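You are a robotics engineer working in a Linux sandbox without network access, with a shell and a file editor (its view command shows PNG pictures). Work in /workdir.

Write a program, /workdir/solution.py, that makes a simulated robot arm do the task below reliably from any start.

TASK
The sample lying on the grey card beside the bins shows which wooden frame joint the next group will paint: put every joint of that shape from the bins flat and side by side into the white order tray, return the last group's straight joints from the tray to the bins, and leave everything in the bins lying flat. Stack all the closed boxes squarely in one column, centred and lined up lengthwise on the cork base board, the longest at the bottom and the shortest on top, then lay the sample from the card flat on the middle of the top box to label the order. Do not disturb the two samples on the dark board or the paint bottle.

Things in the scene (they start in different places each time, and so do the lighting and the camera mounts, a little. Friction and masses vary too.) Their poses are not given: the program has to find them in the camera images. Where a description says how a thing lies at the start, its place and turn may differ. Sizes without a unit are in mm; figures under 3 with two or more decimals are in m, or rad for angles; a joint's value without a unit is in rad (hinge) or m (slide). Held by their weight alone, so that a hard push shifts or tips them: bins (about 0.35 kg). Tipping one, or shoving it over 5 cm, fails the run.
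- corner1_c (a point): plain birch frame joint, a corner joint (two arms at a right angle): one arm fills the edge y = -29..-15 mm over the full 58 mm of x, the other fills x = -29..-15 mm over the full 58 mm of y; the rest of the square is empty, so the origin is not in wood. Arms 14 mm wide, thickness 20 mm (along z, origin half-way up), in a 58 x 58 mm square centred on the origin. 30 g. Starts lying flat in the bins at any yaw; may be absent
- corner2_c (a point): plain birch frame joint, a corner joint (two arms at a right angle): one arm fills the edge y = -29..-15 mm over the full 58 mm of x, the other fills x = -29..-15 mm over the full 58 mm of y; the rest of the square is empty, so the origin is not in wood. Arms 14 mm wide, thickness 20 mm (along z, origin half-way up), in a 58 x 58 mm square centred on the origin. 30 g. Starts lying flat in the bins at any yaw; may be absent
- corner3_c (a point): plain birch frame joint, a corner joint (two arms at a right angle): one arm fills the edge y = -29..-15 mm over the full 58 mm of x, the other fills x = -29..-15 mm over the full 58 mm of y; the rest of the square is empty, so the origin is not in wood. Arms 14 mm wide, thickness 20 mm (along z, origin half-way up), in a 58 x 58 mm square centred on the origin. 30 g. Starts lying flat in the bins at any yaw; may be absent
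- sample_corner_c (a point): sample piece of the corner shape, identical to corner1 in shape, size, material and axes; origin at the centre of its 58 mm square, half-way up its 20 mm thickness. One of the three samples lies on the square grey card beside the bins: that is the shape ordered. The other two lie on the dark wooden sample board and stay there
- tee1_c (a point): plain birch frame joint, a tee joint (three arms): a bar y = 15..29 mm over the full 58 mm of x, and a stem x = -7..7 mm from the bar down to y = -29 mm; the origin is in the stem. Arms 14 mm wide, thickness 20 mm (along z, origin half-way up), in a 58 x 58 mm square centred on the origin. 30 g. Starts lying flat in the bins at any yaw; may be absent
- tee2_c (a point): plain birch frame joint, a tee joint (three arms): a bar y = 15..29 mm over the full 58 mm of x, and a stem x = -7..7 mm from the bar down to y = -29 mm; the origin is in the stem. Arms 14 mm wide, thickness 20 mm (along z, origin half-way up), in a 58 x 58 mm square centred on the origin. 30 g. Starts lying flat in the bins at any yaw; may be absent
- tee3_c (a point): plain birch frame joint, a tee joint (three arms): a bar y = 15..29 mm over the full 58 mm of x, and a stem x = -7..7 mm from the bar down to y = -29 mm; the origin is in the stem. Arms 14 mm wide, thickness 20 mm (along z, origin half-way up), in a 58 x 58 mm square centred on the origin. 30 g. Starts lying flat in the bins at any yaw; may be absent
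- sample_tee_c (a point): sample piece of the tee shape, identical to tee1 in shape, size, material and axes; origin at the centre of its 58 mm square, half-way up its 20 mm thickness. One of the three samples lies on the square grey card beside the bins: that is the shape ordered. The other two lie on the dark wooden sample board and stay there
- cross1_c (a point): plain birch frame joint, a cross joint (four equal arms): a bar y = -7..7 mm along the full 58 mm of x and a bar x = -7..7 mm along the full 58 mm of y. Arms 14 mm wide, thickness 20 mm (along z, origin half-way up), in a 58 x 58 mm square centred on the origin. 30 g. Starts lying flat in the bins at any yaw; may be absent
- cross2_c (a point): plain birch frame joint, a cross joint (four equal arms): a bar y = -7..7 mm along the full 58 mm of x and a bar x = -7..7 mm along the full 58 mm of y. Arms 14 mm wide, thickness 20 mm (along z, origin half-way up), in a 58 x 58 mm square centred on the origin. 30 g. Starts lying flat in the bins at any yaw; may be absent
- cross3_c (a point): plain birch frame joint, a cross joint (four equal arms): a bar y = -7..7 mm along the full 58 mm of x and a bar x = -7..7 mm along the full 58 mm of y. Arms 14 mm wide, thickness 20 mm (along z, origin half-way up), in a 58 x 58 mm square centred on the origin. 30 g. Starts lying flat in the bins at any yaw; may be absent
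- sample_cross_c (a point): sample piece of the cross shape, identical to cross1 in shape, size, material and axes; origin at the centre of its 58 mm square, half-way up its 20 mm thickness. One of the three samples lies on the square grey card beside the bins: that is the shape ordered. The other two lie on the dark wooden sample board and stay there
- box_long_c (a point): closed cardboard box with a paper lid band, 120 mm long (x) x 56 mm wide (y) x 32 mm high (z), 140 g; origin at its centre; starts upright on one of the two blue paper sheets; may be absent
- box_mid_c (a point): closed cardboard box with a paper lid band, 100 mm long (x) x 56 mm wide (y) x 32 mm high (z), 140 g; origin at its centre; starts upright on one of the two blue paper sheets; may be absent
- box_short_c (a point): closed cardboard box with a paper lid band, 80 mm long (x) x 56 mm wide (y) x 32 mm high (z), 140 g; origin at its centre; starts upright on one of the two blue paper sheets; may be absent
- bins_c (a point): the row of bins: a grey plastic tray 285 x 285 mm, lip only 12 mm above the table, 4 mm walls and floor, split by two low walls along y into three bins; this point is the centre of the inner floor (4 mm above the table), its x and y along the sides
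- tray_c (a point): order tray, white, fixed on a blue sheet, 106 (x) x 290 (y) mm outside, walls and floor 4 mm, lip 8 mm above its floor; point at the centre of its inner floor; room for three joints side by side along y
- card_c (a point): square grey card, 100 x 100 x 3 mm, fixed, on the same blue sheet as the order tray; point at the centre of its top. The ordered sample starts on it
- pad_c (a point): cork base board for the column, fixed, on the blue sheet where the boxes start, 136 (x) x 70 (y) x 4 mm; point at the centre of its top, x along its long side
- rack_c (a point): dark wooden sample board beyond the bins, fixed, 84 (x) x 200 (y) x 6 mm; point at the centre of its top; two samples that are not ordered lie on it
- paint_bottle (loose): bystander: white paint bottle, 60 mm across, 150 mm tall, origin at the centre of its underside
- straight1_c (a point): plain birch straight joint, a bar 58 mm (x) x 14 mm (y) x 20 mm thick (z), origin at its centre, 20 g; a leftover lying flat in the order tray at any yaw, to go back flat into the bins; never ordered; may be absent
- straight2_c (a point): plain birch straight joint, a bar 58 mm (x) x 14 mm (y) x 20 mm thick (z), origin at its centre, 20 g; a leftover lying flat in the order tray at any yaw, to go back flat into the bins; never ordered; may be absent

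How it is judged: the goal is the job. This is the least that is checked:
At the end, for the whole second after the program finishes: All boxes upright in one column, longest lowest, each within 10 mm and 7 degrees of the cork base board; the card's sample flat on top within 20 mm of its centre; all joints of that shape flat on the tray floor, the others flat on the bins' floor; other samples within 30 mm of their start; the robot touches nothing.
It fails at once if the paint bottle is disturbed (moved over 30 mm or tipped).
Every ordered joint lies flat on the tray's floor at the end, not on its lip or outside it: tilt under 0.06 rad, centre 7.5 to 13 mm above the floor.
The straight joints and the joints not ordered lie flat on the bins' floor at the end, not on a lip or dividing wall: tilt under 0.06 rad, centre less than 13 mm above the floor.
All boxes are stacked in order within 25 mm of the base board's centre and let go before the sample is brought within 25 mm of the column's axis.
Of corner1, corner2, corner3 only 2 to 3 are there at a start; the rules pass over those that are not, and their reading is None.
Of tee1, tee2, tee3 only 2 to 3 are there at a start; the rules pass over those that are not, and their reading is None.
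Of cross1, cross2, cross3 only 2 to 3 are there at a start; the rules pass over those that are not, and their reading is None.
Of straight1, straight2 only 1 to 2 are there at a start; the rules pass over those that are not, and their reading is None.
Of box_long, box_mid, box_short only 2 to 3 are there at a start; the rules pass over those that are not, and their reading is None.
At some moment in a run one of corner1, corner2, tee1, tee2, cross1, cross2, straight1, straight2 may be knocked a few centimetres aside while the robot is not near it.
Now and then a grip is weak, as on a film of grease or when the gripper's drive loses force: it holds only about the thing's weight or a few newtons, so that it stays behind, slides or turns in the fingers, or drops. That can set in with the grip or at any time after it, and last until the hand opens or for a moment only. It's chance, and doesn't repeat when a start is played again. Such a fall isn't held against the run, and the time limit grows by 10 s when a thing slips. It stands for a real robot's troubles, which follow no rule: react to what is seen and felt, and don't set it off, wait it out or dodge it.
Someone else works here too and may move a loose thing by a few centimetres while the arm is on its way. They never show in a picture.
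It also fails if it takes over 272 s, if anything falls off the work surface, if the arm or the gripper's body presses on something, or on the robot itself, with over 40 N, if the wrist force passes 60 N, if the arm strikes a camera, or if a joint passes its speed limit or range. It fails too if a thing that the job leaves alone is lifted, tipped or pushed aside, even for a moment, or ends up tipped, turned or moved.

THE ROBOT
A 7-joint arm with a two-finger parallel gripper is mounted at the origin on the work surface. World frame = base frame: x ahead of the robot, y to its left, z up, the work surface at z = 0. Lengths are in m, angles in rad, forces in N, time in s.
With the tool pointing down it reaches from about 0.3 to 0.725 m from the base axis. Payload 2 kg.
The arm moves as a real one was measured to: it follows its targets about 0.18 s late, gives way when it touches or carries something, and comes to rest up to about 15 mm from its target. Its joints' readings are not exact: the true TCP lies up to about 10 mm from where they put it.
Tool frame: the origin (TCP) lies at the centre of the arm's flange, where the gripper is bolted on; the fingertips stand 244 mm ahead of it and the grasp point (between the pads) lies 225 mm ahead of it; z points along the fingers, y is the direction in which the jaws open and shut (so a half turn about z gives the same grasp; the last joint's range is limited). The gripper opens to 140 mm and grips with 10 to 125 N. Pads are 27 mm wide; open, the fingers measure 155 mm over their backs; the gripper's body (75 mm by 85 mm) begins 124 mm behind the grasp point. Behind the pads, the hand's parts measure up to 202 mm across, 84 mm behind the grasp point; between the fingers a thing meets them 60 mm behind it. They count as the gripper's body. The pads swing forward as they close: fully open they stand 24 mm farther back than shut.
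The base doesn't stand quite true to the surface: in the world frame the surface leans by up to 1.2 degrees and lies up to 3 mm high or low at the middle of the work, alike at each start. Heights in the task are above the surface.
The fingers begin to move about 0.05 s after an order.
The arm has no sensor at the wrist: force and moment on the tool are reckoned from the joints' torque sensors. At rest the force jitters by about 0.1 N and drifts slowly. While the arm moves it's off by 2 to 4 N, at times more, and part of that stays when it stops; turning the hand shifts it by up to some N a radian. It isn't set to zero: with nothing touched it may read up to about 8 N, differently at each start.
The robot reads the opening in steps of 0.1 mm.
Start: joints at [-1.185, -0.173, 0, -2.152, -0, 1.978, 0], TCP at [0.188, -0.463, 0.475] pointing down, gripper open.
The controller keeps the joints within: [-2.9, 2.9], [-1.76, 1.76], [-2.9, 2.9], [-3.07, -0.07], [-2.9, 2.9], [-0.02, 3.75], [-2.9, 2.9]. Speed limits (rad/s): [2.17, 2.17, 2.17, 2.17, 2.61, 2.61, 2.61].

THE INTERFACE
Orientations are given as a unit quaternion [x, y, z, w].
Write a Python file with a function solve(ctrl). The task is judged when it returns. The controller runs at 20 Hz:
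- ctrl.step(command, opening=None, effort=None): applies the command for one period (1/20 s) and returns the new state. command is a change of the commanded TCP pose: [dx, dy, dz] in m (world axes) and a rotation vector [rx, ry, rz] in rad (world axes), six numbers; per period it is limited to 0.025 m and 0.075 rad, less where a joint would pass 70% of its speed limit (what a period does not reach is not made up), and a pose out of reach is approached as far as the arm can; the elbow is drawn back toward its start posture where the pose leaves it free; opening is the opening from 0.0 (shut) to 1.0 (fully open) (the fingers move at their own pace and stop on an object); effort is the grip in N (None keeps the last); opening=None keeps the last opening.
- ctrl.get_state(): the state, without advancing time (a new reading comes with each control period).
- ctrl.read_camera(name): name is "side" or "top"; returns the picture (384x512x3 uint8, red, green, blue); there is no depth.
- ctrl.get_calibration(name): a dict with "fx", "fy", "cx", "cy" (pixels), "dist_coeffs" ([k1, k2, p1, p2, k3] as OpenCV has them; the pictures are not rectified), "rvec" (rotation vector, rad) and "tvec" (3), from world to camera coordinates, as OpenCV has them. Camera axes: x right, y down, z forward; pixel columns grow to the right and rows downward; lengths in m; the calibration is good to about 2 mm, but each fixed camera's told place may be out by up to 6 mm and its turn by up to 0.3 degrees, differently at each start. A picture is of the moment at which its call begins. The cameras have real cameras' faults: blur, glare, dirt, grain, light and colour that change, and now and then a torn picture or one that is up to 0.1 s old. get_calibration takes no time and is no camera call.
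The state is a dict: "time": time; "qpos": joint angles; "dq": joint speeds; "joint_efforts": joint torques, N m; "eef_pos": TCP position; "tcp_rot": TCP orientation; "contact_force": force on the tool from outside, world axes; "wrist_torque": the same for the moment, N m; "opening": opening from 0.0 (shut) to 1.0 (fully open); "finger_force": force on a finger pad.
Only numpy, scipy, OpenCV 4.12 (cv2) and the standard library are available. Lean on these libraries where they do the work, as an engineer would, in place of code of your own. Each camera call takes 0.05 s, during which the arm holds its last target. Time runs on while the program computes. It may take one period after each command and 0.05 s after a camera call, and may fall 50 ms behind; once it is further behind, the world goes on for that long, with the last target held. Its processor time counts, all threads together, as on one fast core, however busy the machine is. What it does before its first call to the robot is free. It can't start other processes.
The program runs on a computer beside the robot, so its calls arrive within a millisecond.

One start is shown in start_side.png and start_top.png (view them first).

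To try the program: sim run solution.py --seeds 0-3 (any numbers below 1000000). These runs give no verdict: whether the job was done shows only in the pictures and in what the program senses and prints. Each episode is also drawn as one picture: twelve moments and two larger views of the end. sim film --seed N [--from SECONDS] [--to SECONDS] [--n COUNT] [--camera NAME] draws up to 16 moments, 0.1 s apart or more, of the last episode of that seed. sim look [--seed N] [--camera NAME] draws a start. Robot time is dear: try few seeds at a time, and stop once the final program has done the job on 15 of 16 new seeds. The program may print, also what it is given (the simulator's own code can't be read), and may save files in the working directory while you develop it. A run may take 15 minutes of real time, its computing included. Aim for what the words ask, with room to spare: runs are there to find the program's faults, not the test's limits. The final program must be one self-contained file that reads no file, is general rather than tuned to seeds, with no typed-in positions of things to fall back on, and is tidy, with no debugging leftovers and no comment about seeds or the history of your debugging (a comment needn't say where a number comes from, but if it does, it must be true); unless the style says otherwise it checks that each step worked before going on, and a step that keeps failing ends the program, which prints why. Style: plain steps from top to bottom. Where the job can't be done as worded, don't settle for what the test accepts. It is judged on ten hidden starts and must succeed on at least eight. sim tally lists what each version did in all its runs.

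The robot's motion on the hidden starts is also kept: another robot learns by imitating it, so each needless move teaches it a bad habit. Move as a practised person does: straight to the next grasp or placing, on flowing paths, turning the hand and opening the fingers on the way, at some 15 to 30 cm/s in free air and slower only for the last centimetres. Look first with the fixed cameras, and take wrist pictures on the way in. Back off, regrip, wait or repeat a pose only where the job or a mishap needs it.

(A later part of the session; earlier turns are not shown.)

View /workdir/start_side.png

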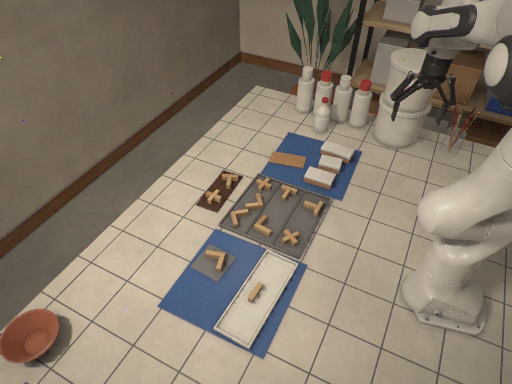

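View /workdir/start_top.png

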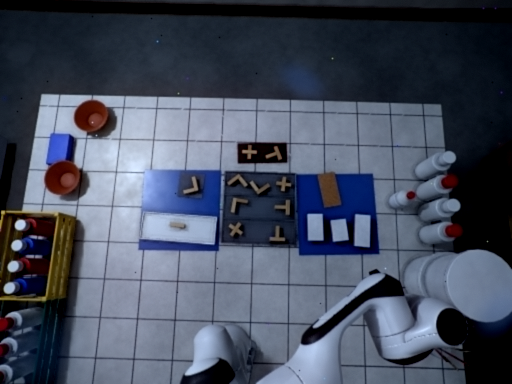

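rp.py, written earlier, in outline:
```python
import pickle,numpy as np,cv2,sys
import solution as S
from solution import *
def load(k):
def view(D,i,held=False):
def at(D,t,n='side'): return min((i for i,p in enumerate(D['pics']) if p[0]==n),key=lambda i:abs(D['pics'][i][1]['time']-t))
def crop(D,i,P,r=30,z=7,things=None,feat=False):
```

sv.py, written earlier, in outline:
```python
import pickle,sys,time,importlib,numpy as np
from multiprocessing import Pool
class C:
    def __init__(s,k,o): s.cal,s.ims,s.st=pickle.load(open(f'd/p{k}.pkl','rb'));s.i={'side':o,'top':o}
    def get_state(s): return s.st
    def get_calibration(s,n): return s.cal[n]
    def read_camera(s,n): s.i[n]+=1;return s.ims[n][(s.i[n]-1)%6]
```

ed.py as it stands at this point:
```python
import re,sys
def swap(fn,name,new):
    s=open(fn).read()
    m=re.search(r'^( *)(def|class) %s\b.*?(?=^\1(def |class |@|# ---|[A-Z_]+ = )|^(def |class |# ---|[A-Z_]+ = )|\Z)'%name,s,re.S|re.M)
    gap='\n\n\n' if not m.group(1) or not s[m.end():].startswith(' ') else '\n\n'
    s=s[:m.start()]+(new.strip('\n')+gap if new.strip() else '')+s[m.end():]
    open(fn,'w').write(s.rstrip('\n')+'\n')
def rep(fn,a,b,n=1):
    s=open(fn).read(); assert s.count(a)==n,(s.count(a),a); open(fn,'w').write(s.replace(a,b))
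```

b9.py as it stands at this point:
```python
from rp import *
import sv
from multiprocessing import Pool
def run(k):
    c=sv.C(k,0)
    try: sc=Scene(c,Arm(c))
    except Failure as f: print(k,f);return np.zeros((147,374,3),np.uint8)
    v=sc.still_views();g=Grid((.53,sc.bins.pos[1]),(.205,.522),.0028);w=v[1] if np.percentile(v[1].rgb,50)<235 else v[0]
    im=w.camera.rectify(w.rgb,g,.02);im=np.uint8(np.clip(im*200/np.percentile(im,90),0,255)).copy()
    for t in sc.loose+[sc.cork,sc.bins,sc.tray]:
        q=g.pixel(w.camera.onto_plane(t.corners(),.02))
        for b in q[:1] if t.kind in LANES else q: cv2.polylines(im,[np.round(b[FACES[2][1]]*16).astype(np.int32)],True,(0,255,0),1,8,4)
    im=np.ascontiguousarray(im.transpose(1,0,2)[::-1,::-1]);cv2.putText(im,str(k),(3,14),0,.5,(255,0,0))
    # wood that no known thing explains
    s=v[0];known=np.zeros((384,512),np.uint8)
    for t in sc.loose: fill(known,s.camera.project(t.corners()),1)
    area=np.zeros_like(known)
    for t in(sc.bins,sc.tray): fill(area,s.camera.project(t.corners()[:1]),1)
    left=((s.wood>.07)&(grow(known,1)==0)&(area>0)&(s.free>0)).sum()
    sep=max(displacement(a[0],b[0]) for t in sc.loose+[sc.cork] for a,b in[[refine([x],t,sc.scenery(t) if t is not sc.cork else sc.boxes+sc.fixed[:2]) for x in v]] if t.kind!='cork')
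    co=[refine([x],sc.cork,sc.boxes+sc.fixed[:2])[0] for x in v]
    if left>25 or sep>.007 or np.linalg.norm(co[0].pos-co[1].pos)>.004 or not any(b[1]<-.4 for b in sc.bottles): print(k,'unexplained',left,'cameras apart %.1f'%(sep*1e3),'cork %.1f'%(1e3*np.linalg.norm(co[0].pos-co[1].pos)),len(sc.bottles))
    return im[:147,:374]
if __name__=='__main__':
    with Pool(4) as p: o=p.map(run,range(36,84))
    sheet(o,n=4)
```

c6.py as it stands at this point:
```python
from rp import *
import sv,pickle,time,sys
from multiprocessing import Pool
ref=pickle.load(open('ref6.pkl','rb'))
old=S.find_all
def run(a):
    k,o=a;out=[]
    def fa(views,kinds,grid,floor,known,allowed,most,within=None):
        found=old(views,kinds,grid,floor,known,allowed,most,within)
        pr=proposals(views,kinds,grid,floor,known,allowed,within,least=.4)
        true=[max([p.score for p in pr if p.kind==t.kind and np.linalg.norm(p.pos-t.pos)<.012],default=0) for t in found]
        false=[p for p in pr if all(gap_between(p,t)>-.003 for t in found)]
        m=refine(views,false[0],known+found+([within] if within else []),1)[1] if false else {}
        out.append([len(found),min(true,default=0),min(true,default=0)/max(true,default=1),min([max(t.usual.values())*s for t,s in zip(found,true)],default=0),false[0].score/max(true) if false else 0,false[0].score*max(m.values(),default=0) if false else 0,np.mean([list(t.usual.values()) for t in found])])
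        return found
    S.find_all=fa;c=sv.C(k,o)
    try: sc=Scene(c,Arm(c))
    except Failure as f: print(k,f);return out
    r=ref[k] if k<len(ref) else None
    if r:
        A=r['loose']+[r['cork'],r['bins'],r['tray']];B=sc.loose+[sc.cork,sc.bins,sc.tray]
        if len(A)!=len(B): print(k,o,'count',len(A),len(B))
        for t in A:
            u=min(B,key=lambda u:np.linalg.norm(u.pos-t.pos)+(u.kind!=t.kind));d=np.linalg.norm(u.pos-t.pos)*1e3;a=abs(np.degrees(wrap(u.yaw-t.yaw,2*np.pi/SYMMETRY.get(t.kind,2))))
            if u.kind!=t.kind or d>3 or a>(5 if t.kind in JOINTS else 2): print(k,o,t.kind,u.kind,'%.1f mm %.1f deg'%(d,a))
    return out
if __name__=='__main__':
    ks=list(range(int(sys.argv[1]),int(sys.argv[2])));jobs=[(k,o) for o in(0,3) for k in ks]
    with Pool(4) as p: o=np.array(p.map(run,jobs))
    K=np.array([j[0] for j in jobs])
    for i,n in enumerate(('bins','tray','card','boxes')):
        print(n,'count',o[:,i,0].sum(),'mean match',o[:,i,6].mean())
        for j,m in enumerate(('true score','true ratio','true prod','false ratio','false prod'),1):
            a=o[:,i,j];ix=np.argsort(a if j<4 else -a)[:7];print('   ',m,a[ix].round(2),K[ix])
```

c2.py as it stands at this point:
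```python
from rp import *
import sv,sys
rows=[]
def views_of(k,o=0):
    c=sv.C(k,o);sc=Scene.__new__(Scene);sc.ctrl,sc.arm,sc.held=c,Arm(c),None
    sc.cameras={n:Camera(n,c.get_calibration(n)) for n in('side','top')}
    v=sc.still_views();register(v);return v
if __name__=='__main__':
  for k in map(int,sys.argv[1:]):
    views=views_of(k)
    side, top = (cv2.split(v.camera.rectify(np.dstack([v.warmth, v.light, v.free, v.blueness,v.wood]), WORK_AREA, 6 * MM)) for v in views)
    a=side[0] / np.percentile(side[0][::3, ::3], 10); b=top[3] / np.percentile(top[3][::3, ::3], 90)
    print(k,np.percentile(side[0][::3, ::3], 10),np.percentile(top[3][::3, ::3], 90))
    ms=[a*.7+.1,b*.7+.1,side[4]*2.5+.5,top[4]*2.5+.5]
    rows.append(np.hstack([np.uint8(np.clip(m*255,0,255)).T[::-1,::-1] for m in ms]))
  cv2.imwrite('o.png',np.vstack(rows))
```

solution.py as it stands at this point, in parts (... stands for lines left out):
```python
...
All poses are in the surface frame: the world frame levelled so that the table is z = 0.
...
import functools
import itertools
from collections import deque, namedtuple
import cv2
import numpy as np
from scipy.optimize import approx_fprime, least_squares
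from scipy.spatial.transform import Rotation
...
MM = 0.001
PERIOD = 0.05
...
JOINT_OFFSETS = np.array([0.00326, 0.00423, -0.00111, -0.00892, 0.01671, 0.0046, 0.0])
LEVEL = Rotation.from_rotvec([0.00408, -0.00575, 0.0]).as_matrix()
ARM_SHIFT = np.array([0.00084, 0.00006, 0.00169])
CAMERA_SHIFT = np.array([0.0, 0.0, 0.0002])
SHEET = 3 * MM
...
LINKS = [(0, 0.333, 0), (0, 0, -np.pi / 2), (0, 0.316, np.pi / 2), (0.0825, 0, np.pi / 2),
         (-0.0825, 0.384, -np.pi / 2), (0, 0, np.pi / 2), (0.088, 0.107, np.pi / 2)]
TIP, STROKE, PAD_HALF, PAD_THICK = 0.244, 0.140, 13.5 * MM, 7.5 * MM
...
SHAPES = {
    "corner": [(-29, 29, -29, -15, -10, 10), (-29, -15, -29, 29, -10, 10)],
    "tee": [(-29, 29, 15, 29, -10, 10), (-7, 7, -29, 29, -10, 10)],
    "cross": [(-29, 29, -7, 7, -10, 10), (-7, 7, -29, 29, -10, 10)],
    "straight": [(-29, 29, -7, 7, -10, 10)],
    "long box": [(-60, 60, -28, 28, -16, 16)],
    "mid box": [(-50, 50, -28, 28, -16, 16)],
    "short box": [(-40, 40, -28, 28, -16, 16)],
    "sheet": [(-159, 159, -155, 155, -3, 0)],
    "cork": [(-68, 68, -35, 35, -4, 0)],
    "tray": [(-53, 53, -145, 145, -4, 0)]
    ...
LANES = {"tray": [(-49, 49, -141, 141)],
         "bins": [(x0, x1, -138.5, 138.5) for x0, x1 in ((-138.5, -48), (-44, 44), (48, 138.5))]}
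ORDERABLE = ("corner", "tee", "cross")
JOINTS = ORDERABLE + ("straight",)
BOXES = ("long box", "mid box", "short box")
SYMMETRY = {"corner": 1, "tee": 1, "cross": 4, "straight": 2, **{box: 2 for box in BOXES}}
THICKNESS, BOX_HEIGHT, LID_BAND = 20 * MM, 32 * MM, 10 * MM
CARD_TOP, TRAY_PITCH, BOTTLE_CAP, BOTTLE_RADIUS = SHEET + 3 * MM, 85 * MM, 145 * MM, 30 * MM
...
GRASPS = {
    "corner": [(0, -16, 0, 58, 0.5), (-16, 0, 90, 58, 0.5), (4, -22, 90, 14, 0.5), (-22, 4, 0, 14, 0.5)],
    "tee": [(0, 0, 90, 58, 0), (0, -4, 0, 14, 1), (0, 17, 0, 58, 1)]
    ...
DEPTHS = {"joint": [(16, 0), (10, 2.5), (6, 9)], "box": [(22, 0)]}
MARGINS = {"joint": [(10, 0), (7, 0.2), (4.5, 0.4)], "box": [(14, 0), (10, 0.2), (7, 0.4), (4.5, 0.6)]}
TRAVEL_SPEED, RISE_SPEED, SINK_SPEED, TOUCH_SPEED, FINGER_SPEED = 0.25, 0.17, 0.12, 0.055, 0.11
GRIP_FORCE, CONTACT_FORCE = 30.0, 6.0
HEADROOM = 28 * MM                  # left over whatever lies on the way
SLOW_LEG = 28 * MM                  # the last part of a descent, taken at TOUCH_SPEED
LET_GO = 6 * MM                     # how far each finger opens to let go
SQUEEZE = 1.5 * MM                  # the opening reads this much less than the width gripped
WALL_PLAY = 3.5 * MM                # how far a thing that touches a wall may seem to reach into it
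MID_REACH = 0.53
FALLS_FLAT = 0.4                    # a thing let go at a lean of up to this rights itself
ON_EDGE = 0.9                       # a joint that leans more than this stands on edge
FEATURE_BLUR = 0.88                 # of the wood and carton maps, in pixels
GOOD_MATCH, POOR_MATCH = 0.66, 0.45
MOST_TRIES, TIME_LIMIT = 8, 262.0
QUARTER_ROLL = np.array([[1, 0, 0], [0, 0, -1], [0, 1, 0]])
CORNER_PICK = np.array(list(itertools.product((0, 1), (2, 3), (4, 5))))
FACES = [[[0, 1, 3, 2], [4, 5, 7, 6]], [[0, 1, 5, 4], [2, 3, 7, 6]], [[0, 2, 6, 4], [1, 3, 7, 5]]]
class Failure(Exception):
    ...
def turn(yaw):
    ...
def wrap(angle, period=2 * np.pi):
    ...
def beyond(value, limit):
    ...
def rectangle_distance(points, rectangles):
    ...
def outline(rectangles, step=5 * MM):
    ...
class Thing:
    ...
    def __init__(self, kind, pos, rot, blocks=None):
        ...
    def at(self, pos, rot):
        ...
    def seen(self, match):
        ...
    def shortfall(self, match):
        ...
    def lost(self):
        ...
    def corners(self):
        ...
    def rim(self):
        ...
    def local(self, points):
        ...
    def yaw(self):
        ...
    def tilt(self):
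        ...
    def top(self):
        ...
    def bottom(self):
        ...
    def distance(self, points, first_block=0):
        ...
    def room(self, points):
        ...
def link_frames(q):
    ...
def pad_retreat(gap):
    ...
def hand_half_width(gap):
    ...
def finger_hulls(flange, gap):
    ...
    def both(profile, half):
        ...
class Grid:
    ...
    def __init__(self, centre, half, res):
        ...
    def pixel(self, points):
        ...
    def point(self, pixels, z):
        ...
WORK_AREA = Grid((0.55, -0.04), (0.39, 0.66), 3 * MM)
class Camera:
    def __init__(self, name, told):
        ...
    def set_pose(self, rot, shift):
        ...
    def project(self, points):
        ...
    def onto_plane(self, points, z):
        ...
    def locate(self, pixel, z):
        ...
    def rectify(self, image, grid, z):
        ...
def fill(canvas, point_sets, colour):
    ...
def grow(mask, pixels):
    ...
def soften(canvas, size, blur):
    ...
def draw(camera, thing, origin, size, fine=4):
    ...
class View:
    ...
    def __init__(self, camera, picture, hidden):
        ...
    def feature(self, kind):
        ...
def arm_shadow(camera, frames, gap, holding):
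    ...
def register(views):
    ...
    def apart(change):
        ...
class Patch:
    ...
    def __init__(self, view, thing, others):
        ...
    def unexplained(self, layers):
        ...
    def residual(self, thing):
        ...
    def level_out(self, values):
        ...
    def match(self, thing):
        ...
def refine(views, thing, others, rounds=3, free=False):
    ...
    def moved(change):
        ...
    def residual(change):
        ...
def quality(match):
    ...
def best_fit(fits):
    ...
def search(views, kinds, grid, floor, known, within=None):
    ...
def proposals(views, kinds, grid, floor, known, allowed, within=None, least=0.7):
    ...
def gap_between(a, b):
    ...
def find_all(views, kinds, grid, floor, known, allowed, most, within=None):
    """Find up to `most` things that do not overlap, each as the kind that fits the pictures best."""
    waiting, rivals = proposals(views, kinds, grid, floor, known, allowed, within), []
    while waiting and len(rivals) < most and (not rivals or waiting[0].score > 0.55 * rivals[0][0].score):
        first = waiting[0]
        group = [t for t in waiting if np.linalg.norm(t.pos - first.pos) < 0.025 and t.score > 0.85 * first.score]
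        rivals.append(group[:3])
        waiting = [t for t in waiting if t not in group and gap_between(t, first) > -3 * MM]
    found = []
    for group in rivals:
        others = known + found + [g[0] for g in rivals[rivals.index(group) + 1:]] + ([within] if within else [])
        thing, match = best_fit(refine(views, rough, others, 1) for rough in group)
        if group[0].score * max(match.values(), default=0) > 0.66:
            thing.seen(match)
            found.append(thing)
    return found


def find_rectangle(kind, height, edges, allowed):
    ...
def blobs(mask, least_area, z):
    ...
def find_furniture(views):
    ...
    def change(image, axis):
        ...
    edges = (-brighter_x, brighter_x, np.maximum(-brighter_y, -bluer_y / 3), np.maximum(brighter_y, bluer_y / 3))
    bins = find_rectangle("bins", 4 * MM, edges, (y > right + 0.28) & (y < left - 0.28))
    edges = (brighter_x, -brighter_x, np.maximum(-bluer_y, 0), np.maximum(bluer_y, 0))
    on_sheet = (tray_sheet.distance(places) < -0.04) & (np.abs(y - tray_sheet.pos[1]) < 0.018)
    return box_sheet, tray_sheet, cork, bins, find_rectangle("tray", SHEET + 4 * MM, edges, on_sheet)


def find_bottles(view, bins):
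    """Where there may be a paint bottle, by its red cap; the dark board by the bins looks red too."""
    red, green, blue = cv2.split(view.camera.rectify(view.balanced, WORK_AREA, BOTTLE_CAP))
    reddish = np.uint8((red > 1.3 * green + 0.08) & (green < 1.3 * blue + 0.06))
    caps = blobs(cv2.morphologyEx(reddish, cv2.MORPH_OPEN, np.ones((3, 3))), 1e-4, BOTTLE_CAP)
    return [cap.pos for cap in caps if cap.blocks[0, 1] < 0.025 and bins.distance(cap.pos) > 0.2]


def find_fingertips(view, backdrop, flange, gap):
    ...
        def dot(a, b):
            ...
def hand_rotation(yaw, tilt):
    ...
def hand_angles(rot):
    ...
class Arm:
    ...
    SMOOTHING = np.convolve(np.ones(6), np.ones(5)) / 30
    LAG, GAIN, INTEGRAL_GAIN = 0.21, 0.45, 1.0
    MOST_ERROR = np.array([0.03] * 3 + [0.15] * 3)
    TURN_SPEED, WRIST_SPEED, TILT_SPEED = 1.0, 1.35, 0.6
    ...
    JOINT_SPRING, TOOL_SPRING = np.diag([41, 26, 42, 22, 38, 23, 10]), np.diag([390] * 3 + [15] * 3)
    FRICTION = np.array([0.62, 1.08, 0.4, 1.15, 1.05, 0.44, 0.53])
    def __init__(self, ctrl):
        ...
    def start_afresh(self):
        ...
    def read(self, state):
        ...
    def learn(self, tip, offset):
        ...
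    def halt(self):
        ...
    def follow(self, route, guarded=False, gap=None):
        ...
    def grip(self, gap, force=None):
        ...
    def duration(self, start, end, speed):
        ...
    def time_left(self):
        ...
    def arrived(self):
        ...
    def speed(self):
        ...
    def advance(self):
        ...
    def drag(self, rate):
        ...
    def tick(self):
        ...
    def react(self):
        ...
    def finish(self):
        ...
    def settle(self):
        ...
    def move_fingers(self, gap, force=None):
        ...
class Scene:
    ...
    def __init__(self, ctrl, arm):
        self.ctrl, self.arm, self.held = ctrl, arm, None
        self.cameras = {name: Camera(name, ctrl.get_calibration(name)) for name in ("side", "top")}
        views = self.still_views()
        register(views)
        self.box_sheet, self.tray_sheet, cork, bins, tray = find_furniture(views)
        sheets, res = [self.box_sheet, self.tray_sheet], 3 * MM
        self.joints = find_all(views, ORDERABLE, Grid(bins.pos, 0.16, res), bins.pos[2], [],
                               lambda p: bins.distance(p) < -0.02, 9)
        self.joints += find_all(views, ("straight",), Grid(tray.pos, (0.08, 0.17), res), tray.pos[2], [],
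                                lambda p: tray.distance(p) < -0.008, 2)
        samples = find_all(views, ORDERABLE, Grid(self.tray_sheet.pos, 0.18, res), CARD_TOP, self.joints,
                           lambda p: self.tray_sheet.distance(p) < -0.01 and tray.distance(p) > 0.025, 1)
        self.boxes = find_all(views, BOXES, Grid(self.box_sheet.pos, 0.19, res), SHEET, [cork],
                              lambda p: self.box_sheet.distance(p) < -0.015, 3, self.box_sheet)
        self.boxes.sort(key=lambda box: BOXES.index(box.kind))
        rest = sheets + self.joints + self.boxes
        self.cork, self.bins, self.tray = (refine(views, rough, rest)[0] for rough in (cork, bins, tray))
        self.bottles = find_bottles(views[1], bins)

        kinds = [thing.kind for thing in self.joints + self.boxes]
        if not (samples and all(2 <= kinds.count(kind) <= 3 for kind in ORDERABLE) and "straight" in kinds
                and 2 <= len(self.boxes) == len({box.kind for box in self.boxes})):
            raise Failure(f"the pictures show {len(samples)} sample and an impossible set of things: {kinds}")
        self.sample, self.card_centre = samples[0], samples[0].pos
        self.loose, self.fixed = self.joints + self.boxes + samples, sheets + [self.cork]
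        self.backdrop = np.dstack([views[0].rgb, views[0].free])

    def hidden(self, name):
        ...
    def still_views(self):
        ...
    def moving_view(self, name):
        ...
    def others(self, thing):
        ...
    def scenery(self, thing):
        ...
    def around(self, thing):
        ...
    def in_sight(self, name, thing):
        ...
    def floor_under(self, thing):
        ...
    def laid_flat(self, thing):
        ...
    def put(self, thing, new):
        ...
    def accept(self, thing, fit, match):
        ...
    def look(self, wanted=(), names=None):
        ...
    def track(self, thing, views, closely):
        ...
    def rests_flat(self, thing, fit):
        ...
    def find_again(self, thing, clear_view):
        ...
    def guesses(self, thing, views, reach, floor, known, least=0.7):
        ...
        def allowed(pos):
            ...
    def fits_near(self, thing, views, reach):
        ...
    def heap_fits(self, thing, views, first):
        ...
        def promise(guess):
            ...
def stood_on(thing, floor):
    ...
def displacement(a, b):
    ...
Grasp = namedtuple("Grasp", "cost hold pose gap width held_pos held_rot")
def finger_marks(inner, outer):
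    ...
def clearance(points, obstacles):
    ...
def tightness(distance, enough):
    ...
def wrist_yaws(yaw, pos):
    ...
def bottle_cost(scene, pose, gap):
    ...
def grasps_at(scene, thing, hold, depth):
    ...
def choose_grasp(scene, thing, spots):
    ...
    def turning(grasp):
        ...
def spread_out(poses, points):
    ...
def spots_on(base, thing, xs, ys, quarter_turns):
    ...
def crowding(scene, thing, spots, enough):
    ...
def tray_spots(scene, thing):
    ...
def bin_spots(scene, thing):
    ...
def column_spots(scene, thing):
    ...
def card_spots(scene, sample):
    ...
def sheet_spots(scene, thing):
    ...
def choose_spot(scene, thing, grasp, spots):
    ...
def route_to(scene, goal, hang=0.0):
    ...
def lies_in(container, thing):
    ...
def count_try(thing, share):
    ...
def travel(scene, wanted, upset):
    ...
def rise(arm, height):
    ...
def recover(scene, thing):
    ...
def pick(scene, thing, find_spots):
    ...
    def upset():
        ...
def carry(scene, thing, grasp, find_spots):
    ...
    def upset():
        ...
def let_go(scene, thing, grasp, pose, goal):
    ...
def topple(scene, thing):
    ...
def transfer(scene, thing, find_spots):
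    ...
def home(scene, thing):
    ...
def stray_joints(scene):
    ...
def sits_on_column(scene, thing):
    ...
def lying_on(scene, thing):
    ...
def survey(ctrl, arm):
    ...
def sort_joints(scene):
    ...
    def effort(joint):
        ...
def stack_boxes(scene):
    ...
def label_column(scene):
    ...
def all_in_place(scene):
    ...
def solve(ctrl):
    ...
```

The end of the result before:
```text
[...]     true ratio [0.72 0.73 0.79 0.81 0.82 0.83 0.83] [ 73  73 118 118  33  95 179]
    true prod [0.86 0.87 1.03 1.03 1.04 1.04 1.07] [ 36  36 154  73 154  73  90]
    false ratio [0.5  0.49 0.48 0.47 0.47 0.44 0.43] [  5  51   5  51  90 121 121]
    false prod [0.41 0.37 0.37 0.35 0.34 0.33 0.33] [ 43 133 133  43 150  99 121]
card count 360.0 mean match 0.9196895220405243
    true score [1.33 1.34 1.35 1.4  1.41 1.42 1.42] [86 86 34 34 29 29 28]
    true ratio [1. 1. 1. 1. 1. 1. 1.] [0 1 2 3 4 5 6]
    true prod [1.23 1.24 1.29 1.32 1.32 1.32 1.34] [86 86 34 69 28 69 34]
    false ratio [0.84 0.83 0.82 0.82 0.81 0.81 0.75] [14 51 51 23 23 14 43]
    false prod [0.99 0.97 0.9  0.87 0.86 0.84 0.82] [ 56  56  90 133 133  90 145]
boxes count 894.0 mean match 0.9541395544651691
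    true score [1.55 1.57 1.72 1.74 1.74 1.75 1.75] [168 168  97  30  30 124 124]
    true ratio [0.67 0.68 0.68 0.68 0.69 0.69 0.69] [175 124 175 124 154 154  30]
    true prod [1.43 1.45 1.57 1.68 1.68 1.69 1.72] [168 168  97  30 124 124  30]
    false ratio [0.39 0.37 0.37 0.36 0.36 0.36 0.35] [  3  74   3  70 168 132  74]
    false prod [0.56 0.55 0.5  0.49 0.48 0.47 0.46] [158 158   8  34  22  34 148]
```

```bash
cd /workdir && export OPENBLAS_NUM_THREADS=1 && cat > c7.py <<'E'
from rp import *
import sv
from multiprocessing import Pool
def run(k):
    c=sv.C(k,0);sc=Scene(c,Arm(c));v=sc.still_views();sh,tr=sc.tray_sheet,sc.tray
    pr=proposals(v,ORDERABLE,Grid(sh.pos,.18,.003),CARD_TOP,sc.joints,lambda p: sh.distance(p) < -0.01 and tr.distance(p) > 0.025,least=.4)
    f=[p for p in pr if gap_between(p,sc.sample)>-.003]
    f2=[p for p in f if sh.distance(p.pos)<-.035]
    return [sh.distance(sc.sample.pos),tr.distance(sc.sample.pos),f[0].score/pr[0].score,sh.distance(f[0].pos),tr.distance(f[0].pos),np.linalg.norm(f[0].pos-sc.sample.pos),f2[0].score/pr[0].score if f2 else 0,k]
with Pool(4) as p: o=np.array(p.map(run,range(0,180)))
np.set_printoptions(precision=3,suppress=True)
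print(o.min(0),o.max(0));print(o[np.argsort(-o[:,2])[:10]])
E
python3 c7.py
```

```text
[-0.095  0.08   0.278 -0.126  0.033  0.039  0.278  0.   ] [ -0.051   0.136   0.837  -0.012   0.176   0.171   0.837 179.   ]
[[ -0.076   0.117   0.837  -0.108   0.071   0.052   0.837  14.   ]
 [ -0.073   0.108   0.827  -0.087   0.073   0.046   0.827  51.   ]
 [ -0.072   0.102   0.814  -0.104   0.071   0.042   0.814  23.   ]
 [ -0.062   0.115   0.755  -0.108   0.069   0.053   0.755  43.   ]
 [ -0.068   0.104   0.74   -0.097   0.071   0.045   0.74   87.   ]
 [ -0.08    0.11    0.737  -0.073   0.081   0.063   0.737  20.   ]
 [ -0.078   0.11    0.732  -0.079   0.07    0.053   0.732  22.   ]
 [ -0.084   0.101   0.729  -0.117   0.068   0.041   0.729 121.   ]
 [ -0.07    0.107   0.721  -0.108   0.071   0.046   0.721 152.   ]
 [ -0.061   0.129   0.72   -0.084   0.085   0.05    0.72   63.   ]]
```

```bash
cd /workdir && export OPENBLAS_NUM_THREADS=1 && cat > e21.py <<'E'
from ed import *
F='solution.py'
rep(F,'''        group = [t for t in waiting if np.linalg.norm(t.pos - first.pos) < 0.025 and t.score > 0.85 * first.score]
        rivals.append(group[:3])
        waiting = [t for t in waiting if t not in group and gap_between(t, first) > -3 * MM]
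''','''        group = [t for t in waiting if np.linalg.norm(t.pos - first.pos) < 0.025 or gap_between(t, first) < -3 * MM]
        rivals.append([t for t in group[:3] if t.score > 0.85 * first.score])
        waiting = [t for t in waiting if t not in group]
''')
rep(F,'''tray.distance(p) > 0.025, 1)''','''tray.distance(p) > 0.025, 2)''')
rep(F,'''            raise Failure(f"the pictures show {len(samples)} sample and an impossible set of things: {kinds}")
        self.sample, self.card_centre = samples[0], samples[0].pos
        self.loose, self.fixed = self.joints + self.boxes + samples, sheets + [self.cork]
''','''            raise Failure(f"the pictures show no sample, or an impossible set of things: {kinds}")
        # A corner of the card can pass for a corner joint, but fits the pictures less well.
        self.sample = max(samples, key=lambda thing: quality(thing.usual))
        self.card_centre = self.sample.pos
        self.loose, self.fixed = self.joints + self.boxes + [self.sample], sheets + [self.cork]
''')
rep('b9.py','range(36,84)','range(int(sys.argv[1]),int(sys.argv[2]))')
rep('b9.py','import sv','import sv,sys')
E
python3 e21.py; python3 c6.py 0 180 | grep -v '^    '; python3 b9.py 132 180; cp o.png o1.png;  python3 b9.py 84 132
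```

View /workdir/o1.png

```text
66 0 short box short box 0.7 mm 2.3 deg
93 3 count 17 18
116 0 count 14 15
122 0 tray tray 3.4 mm 0.1 deg
93 0 count 17 18
116 3 count 14 15
bins count 2698.0 mean match 0.9278803144284062
tray count 536.0 mean match 0.9197206173828472
card count 378.0 mean match 0.9154313958318748
boxes count 894.0 mean match 0.9541395544651691
132 unexplained 80 cameras apart 4.0 cork 0.6 4
134 unexplained 46 cameras apart 6.7 cork 0.5 4
168 unexplained 2 cameras apart 8.2 cork 1.0 4
150 unexplained 61 cameras apart 6.5 cork 2.2 3
152 unexplained 0 cameras apart 17.7 cork 2.7 3
137 unexplained 0 cameras apart 7.4 cork 0.9 1
154 unexplained 0 cameras apart 8.3 cork 1.1 2
178 unexplained 43 cameras apart 5.8 cork 2.7 1
88 unexplained 0 cameras apart 3.0 cork 0.4 1
109 unexplained 1 cameras apart 3.6 cork 1.4 1
105 unexplained 36 cameras apart 3.2 cork 1.6 2
102 unexplained 0 cameras apart 3.4 cork 2.6 1
103 unexplained 174 cameras apart 3.2 cork 0.5 7
104 unexplained 4 cameras apart 7.3 cork 1.9 4
```

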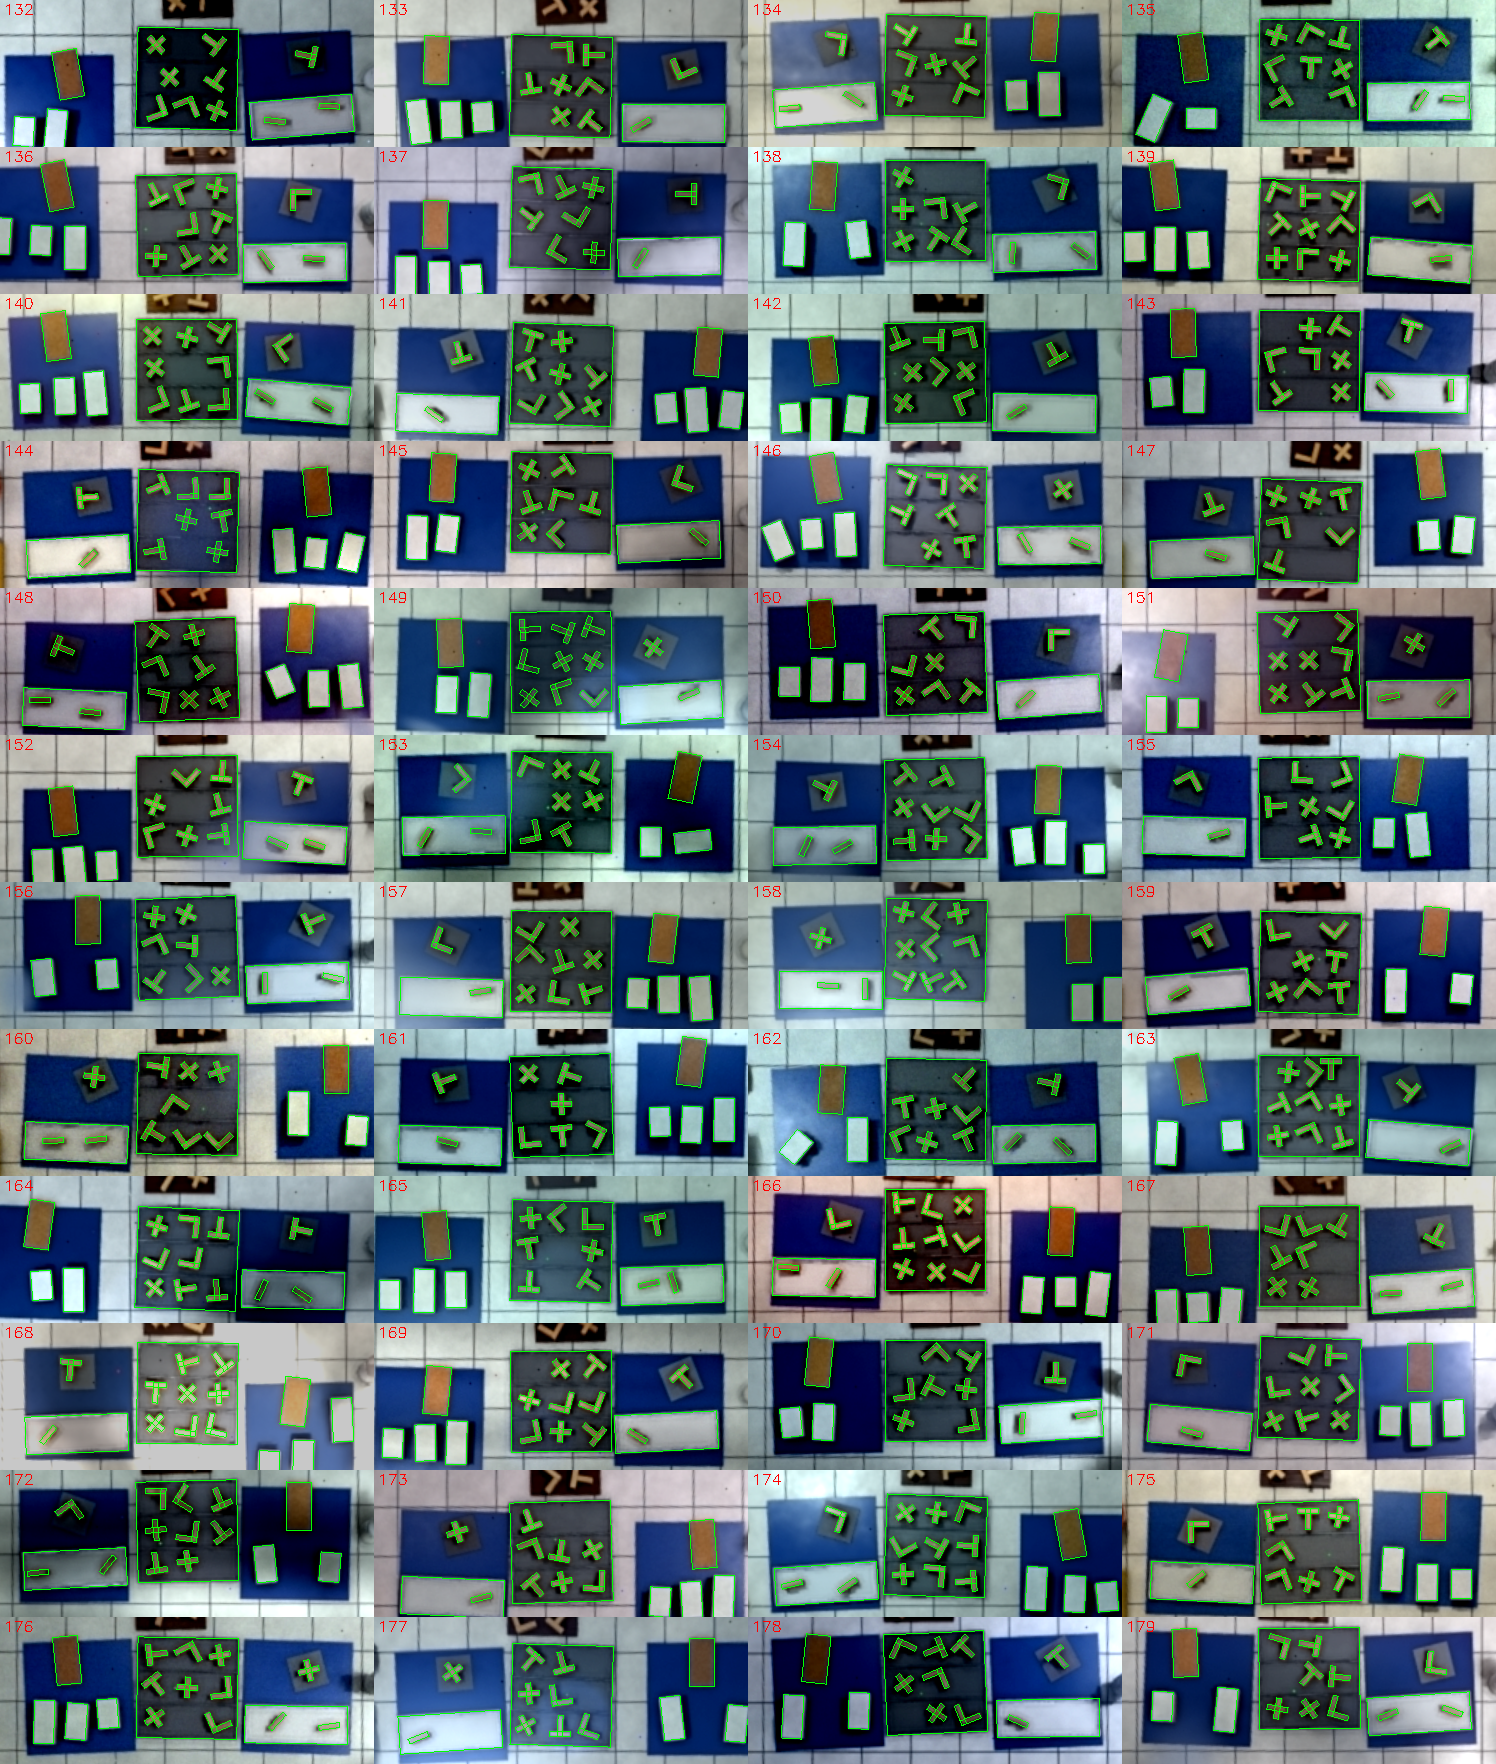

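```bash
cd /workdir && export OPENBLAS_NUM_THREADS=1 && cat > c8.py <<'E'
from rp import *
import sv
row=[]
for k in (152,88,102,109,137,178):
    c=sv.C(k,0);sc=Scene(c,Arm(c));v=sc.still_views()
    for t in sc.loose:
        a,b=[refine([x],t,sc.scenery(t)) for x in v]
        if displacement(a[0],b[0])>.007: print(k,t.kind,t.pos.round(3),'side off %.1f top off %.1f'%(displacement(a[0],t)*1e3,displacement(b[0],t)*1e3),a[1],b[1])
    print(k,np.round(sc.bottles,3).tolist(),'sheets',sc.box_sheet.pos.round(2),sc.tray_sheet.pos.round(2))
    im=np.uint8(v[1].rgb).copy()
    for b in sc.bottles: cv2.circle(im,tuple(int(x) for x in v[1].camera.project(b)),8,(0,255,0))
    row.append(im)
cv2.imwrite('o.png',np.vstack([np.hstack(row[:3]),np.hstack(row[3:])])[...,::-1])
E
python3 c8.py
```

View /workdir/o.png

```text
152 straight [ 0.43 -0.27  0.02] side off 4.7 top off 13.7 {'side': np.float64(0.9609540451451055)} {'top': np.float64(0.6350461694157576)}
152 [[0.571, -0.549, 0.145], [0.748, 0.532, 0.145], [0.766, 0.511, 0.145]] sheets [0.43 0.29 0.  ] [ 0.51 -0.32  0.  ]
88 [[0.756, 0.571, 0.145]] sheets [ 0.45 -0.34  0.  ] [0.49 0.3  0.  ]
102 [[0.759, 0.558, 0.145]] sheets [0.53 0.31 0.  ] [ 0.53 -0.3   0.  ]
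109 [[0.915, -0.031, 0.145]] sheets [ 0.5  -0.31  0.  ] [0.5  0.32 0.  ]
137 tee [ 0.6  -0.38  0.02] side off 5.7 top off 1.7 {'side': np.float64(0.9472712491332961)} {'top': np.float64(0.9343627175375951)}
137 [[0.558, -0.54, 0.145]] sheets [0.42 0.31 0.  ] [ 0.51 -0.34  0.  ]
178 [[0.544, -0.526, 0.145]] sheets [0.52 0.31 0.  ] [ 0.53 -0.31  0.  ]
```

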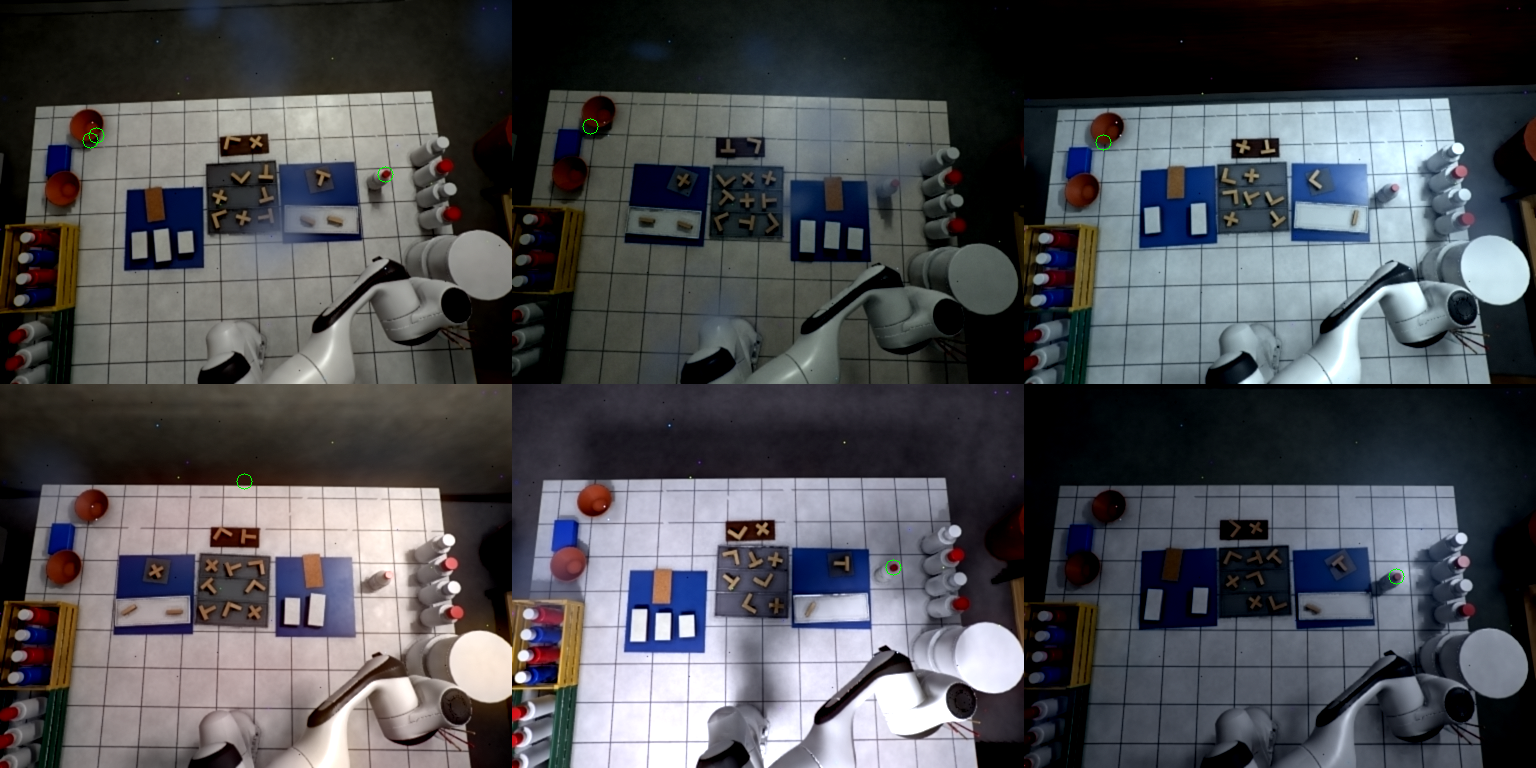

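```bash
cd /workdir && export OPENBLAS_NUM_THREADS=1 && cat > e22.py <<'E'
from ed import *
F='solution.py'
swap(F,'blobs','')
swap(F,'find_bottles','''def find_bottles(view, furniture):
    """Where there may be a paint bottle: small red spots, like its cap, away from the wood on the furniture."""
    red, green, _ = cv2.split(view.camera.rectify(view.balanced, WORK_AREA, BOTTLE_CAP))
    redness = cv2.GaussianBlur((red - green) / (red + green + 0.3), (0, 0), 1.5)
    spot = cv2.morphologyEx(redness, cv2.MORPH_TOPHAT, np.ones((17, 17)))
    peaks = np.argwhere((spot == cv2.dilate(spot, np.ones((17, 17)))) & (spot > 0.04))
    return [cap for cap in WORK_AREA.point(peaks[:, ::-1], BOTTLE_CAP)
            if all(piece.distance(view.camera.onto_plane(cap, 0)) > 0.02 for piece in furniture)]
''')
rep(F,"find_bottles(views[1], bins)","find_bottles(views[1], sheets + [bins])")
E
python3 e22.py; cat > c9.py <<'E'
from rp import *
import sv,pickle
from c2 import views_of
from multiprocessing import Pool
ref=pickle.load(open('ref6.pkl','rb'))
def run(k):
    v=views_of(k);f=find_furniture(v);b=find_bottles(v[1],[f[0],f[1],f[3]])
    red, green, _ = cv2.split(v[1].camera.rectify(v[1].balanced, WORK_AREA, BOTTLE_CAP))
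    redness = cv2.GaussianBlur((red - green) / (red + green + 0.3), (0, 0), 1.5)
    spot = cv2.morphologyEx(redness, cv2.MORPH_TOPHAT, np.ones((17, 17)))
    out=[]
    for p in b:
        u,w=np.round(WORK_AREA.pixel(p)).astype(int);out.append([k,p[0],p[1],spot[w,u],min(f[0].distance(p),f[1].distance(p)),f[3].distance(p)])
    return out
with Pool(4) as p: o=p.map(run,range(180))
np.set_printoptions(precision=3,suppress=True,linewidth=200)
true=[];false=[]
for k,x in enumerate(o):
    t=[r for r in x if -.68<r[2]<-.45 and .48<r[1]<.66]
    if not t: print('miss',k);false+=x;continue
    t=max(t,key=lambda r:r[3]);true.append(t);false+=[r for r in x if r is not t]
true=np.array(true);false=np.array(false);print(true.min(0),true.max(0));print(true[np.argsort(true[:,3])[:5]])
print(len(false));print(false[np.argsort(false[:,4])[:14]]);print(false[np.argsort(false[:,5])[:5]])
E
python3 c9.py
```

```text
miss 0
miss 3
miss 13
miss 21
miss 42
miss 64
miss 74
miss 80
miss 91
miss 92
miss 106
miss 107
miss 110
miss 121
miss 122
miss 123
miss 140
miss 149
miss 177
[ 1.     0.484 -0.673  0.05   0.034  0.34 ] [179.      0.658  -0.475   0.637   0.208   0.605]
[[126.      0.601  -0.673   0.05    0.134   0.459]
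 [113.      0.64   -0.475   0.059   0.034   0.34 ]
 [ 50.      0.634  -0.658   0.069   0.118   0.447]
 [104.      0.598  -0.667   0.073   0.121   0.438]
 [117.      0.601  -0.661   0.097   0.085   0.405]]
3756
[[116.      0.493   0.533   0.043  -0.051   0.375]
 [ 65.      0.52    0.524   0.042  -0.046   0.281]
 [ 70.      0.526   0.53    0.065  -0.044   0.286]
 [177.      0.598   0.512   0.052  -0.042   0.291]
 [ 49.      0.604   0.428   0.042  -0.042   0.288]
 [ 51.      0.601   0.536   0.067  -0.04    0.285]
 [ 70.      0.601   0.524   0.044  -0.03    0.28 ]
 [120.      0.535  -0.511   0.047  -0.03    0.296]
 [116.      0.577   0.56    0.062  -0.028   0.4  ]
 [ 28.      0.457  -0.478   0.061  -0.025   0.299]
 [162.      0.577   0.509   0.054  -0.025   0.299]
 [140.      0.358  -0.55    0.04   -0.024   0.3  ]
 [164.      0.499  -0.523   0.05   -0.024   0.292]
 [ 51.      0.415   0.557   0.136  -0.024   0.311]]
[[14.     0.67   0.101  0.045  0.055 -0.025]
 [14.     0.673  0.005  0.065  0.151 -0.024]
 [11.     0.667  0.032  0.049  0.121 -0.024]
 [36.     0.658 -0.133  0.087  0.098 -0.023]
 [61.     0.631 -0.013  0.118  0.105 -0.023]]
```

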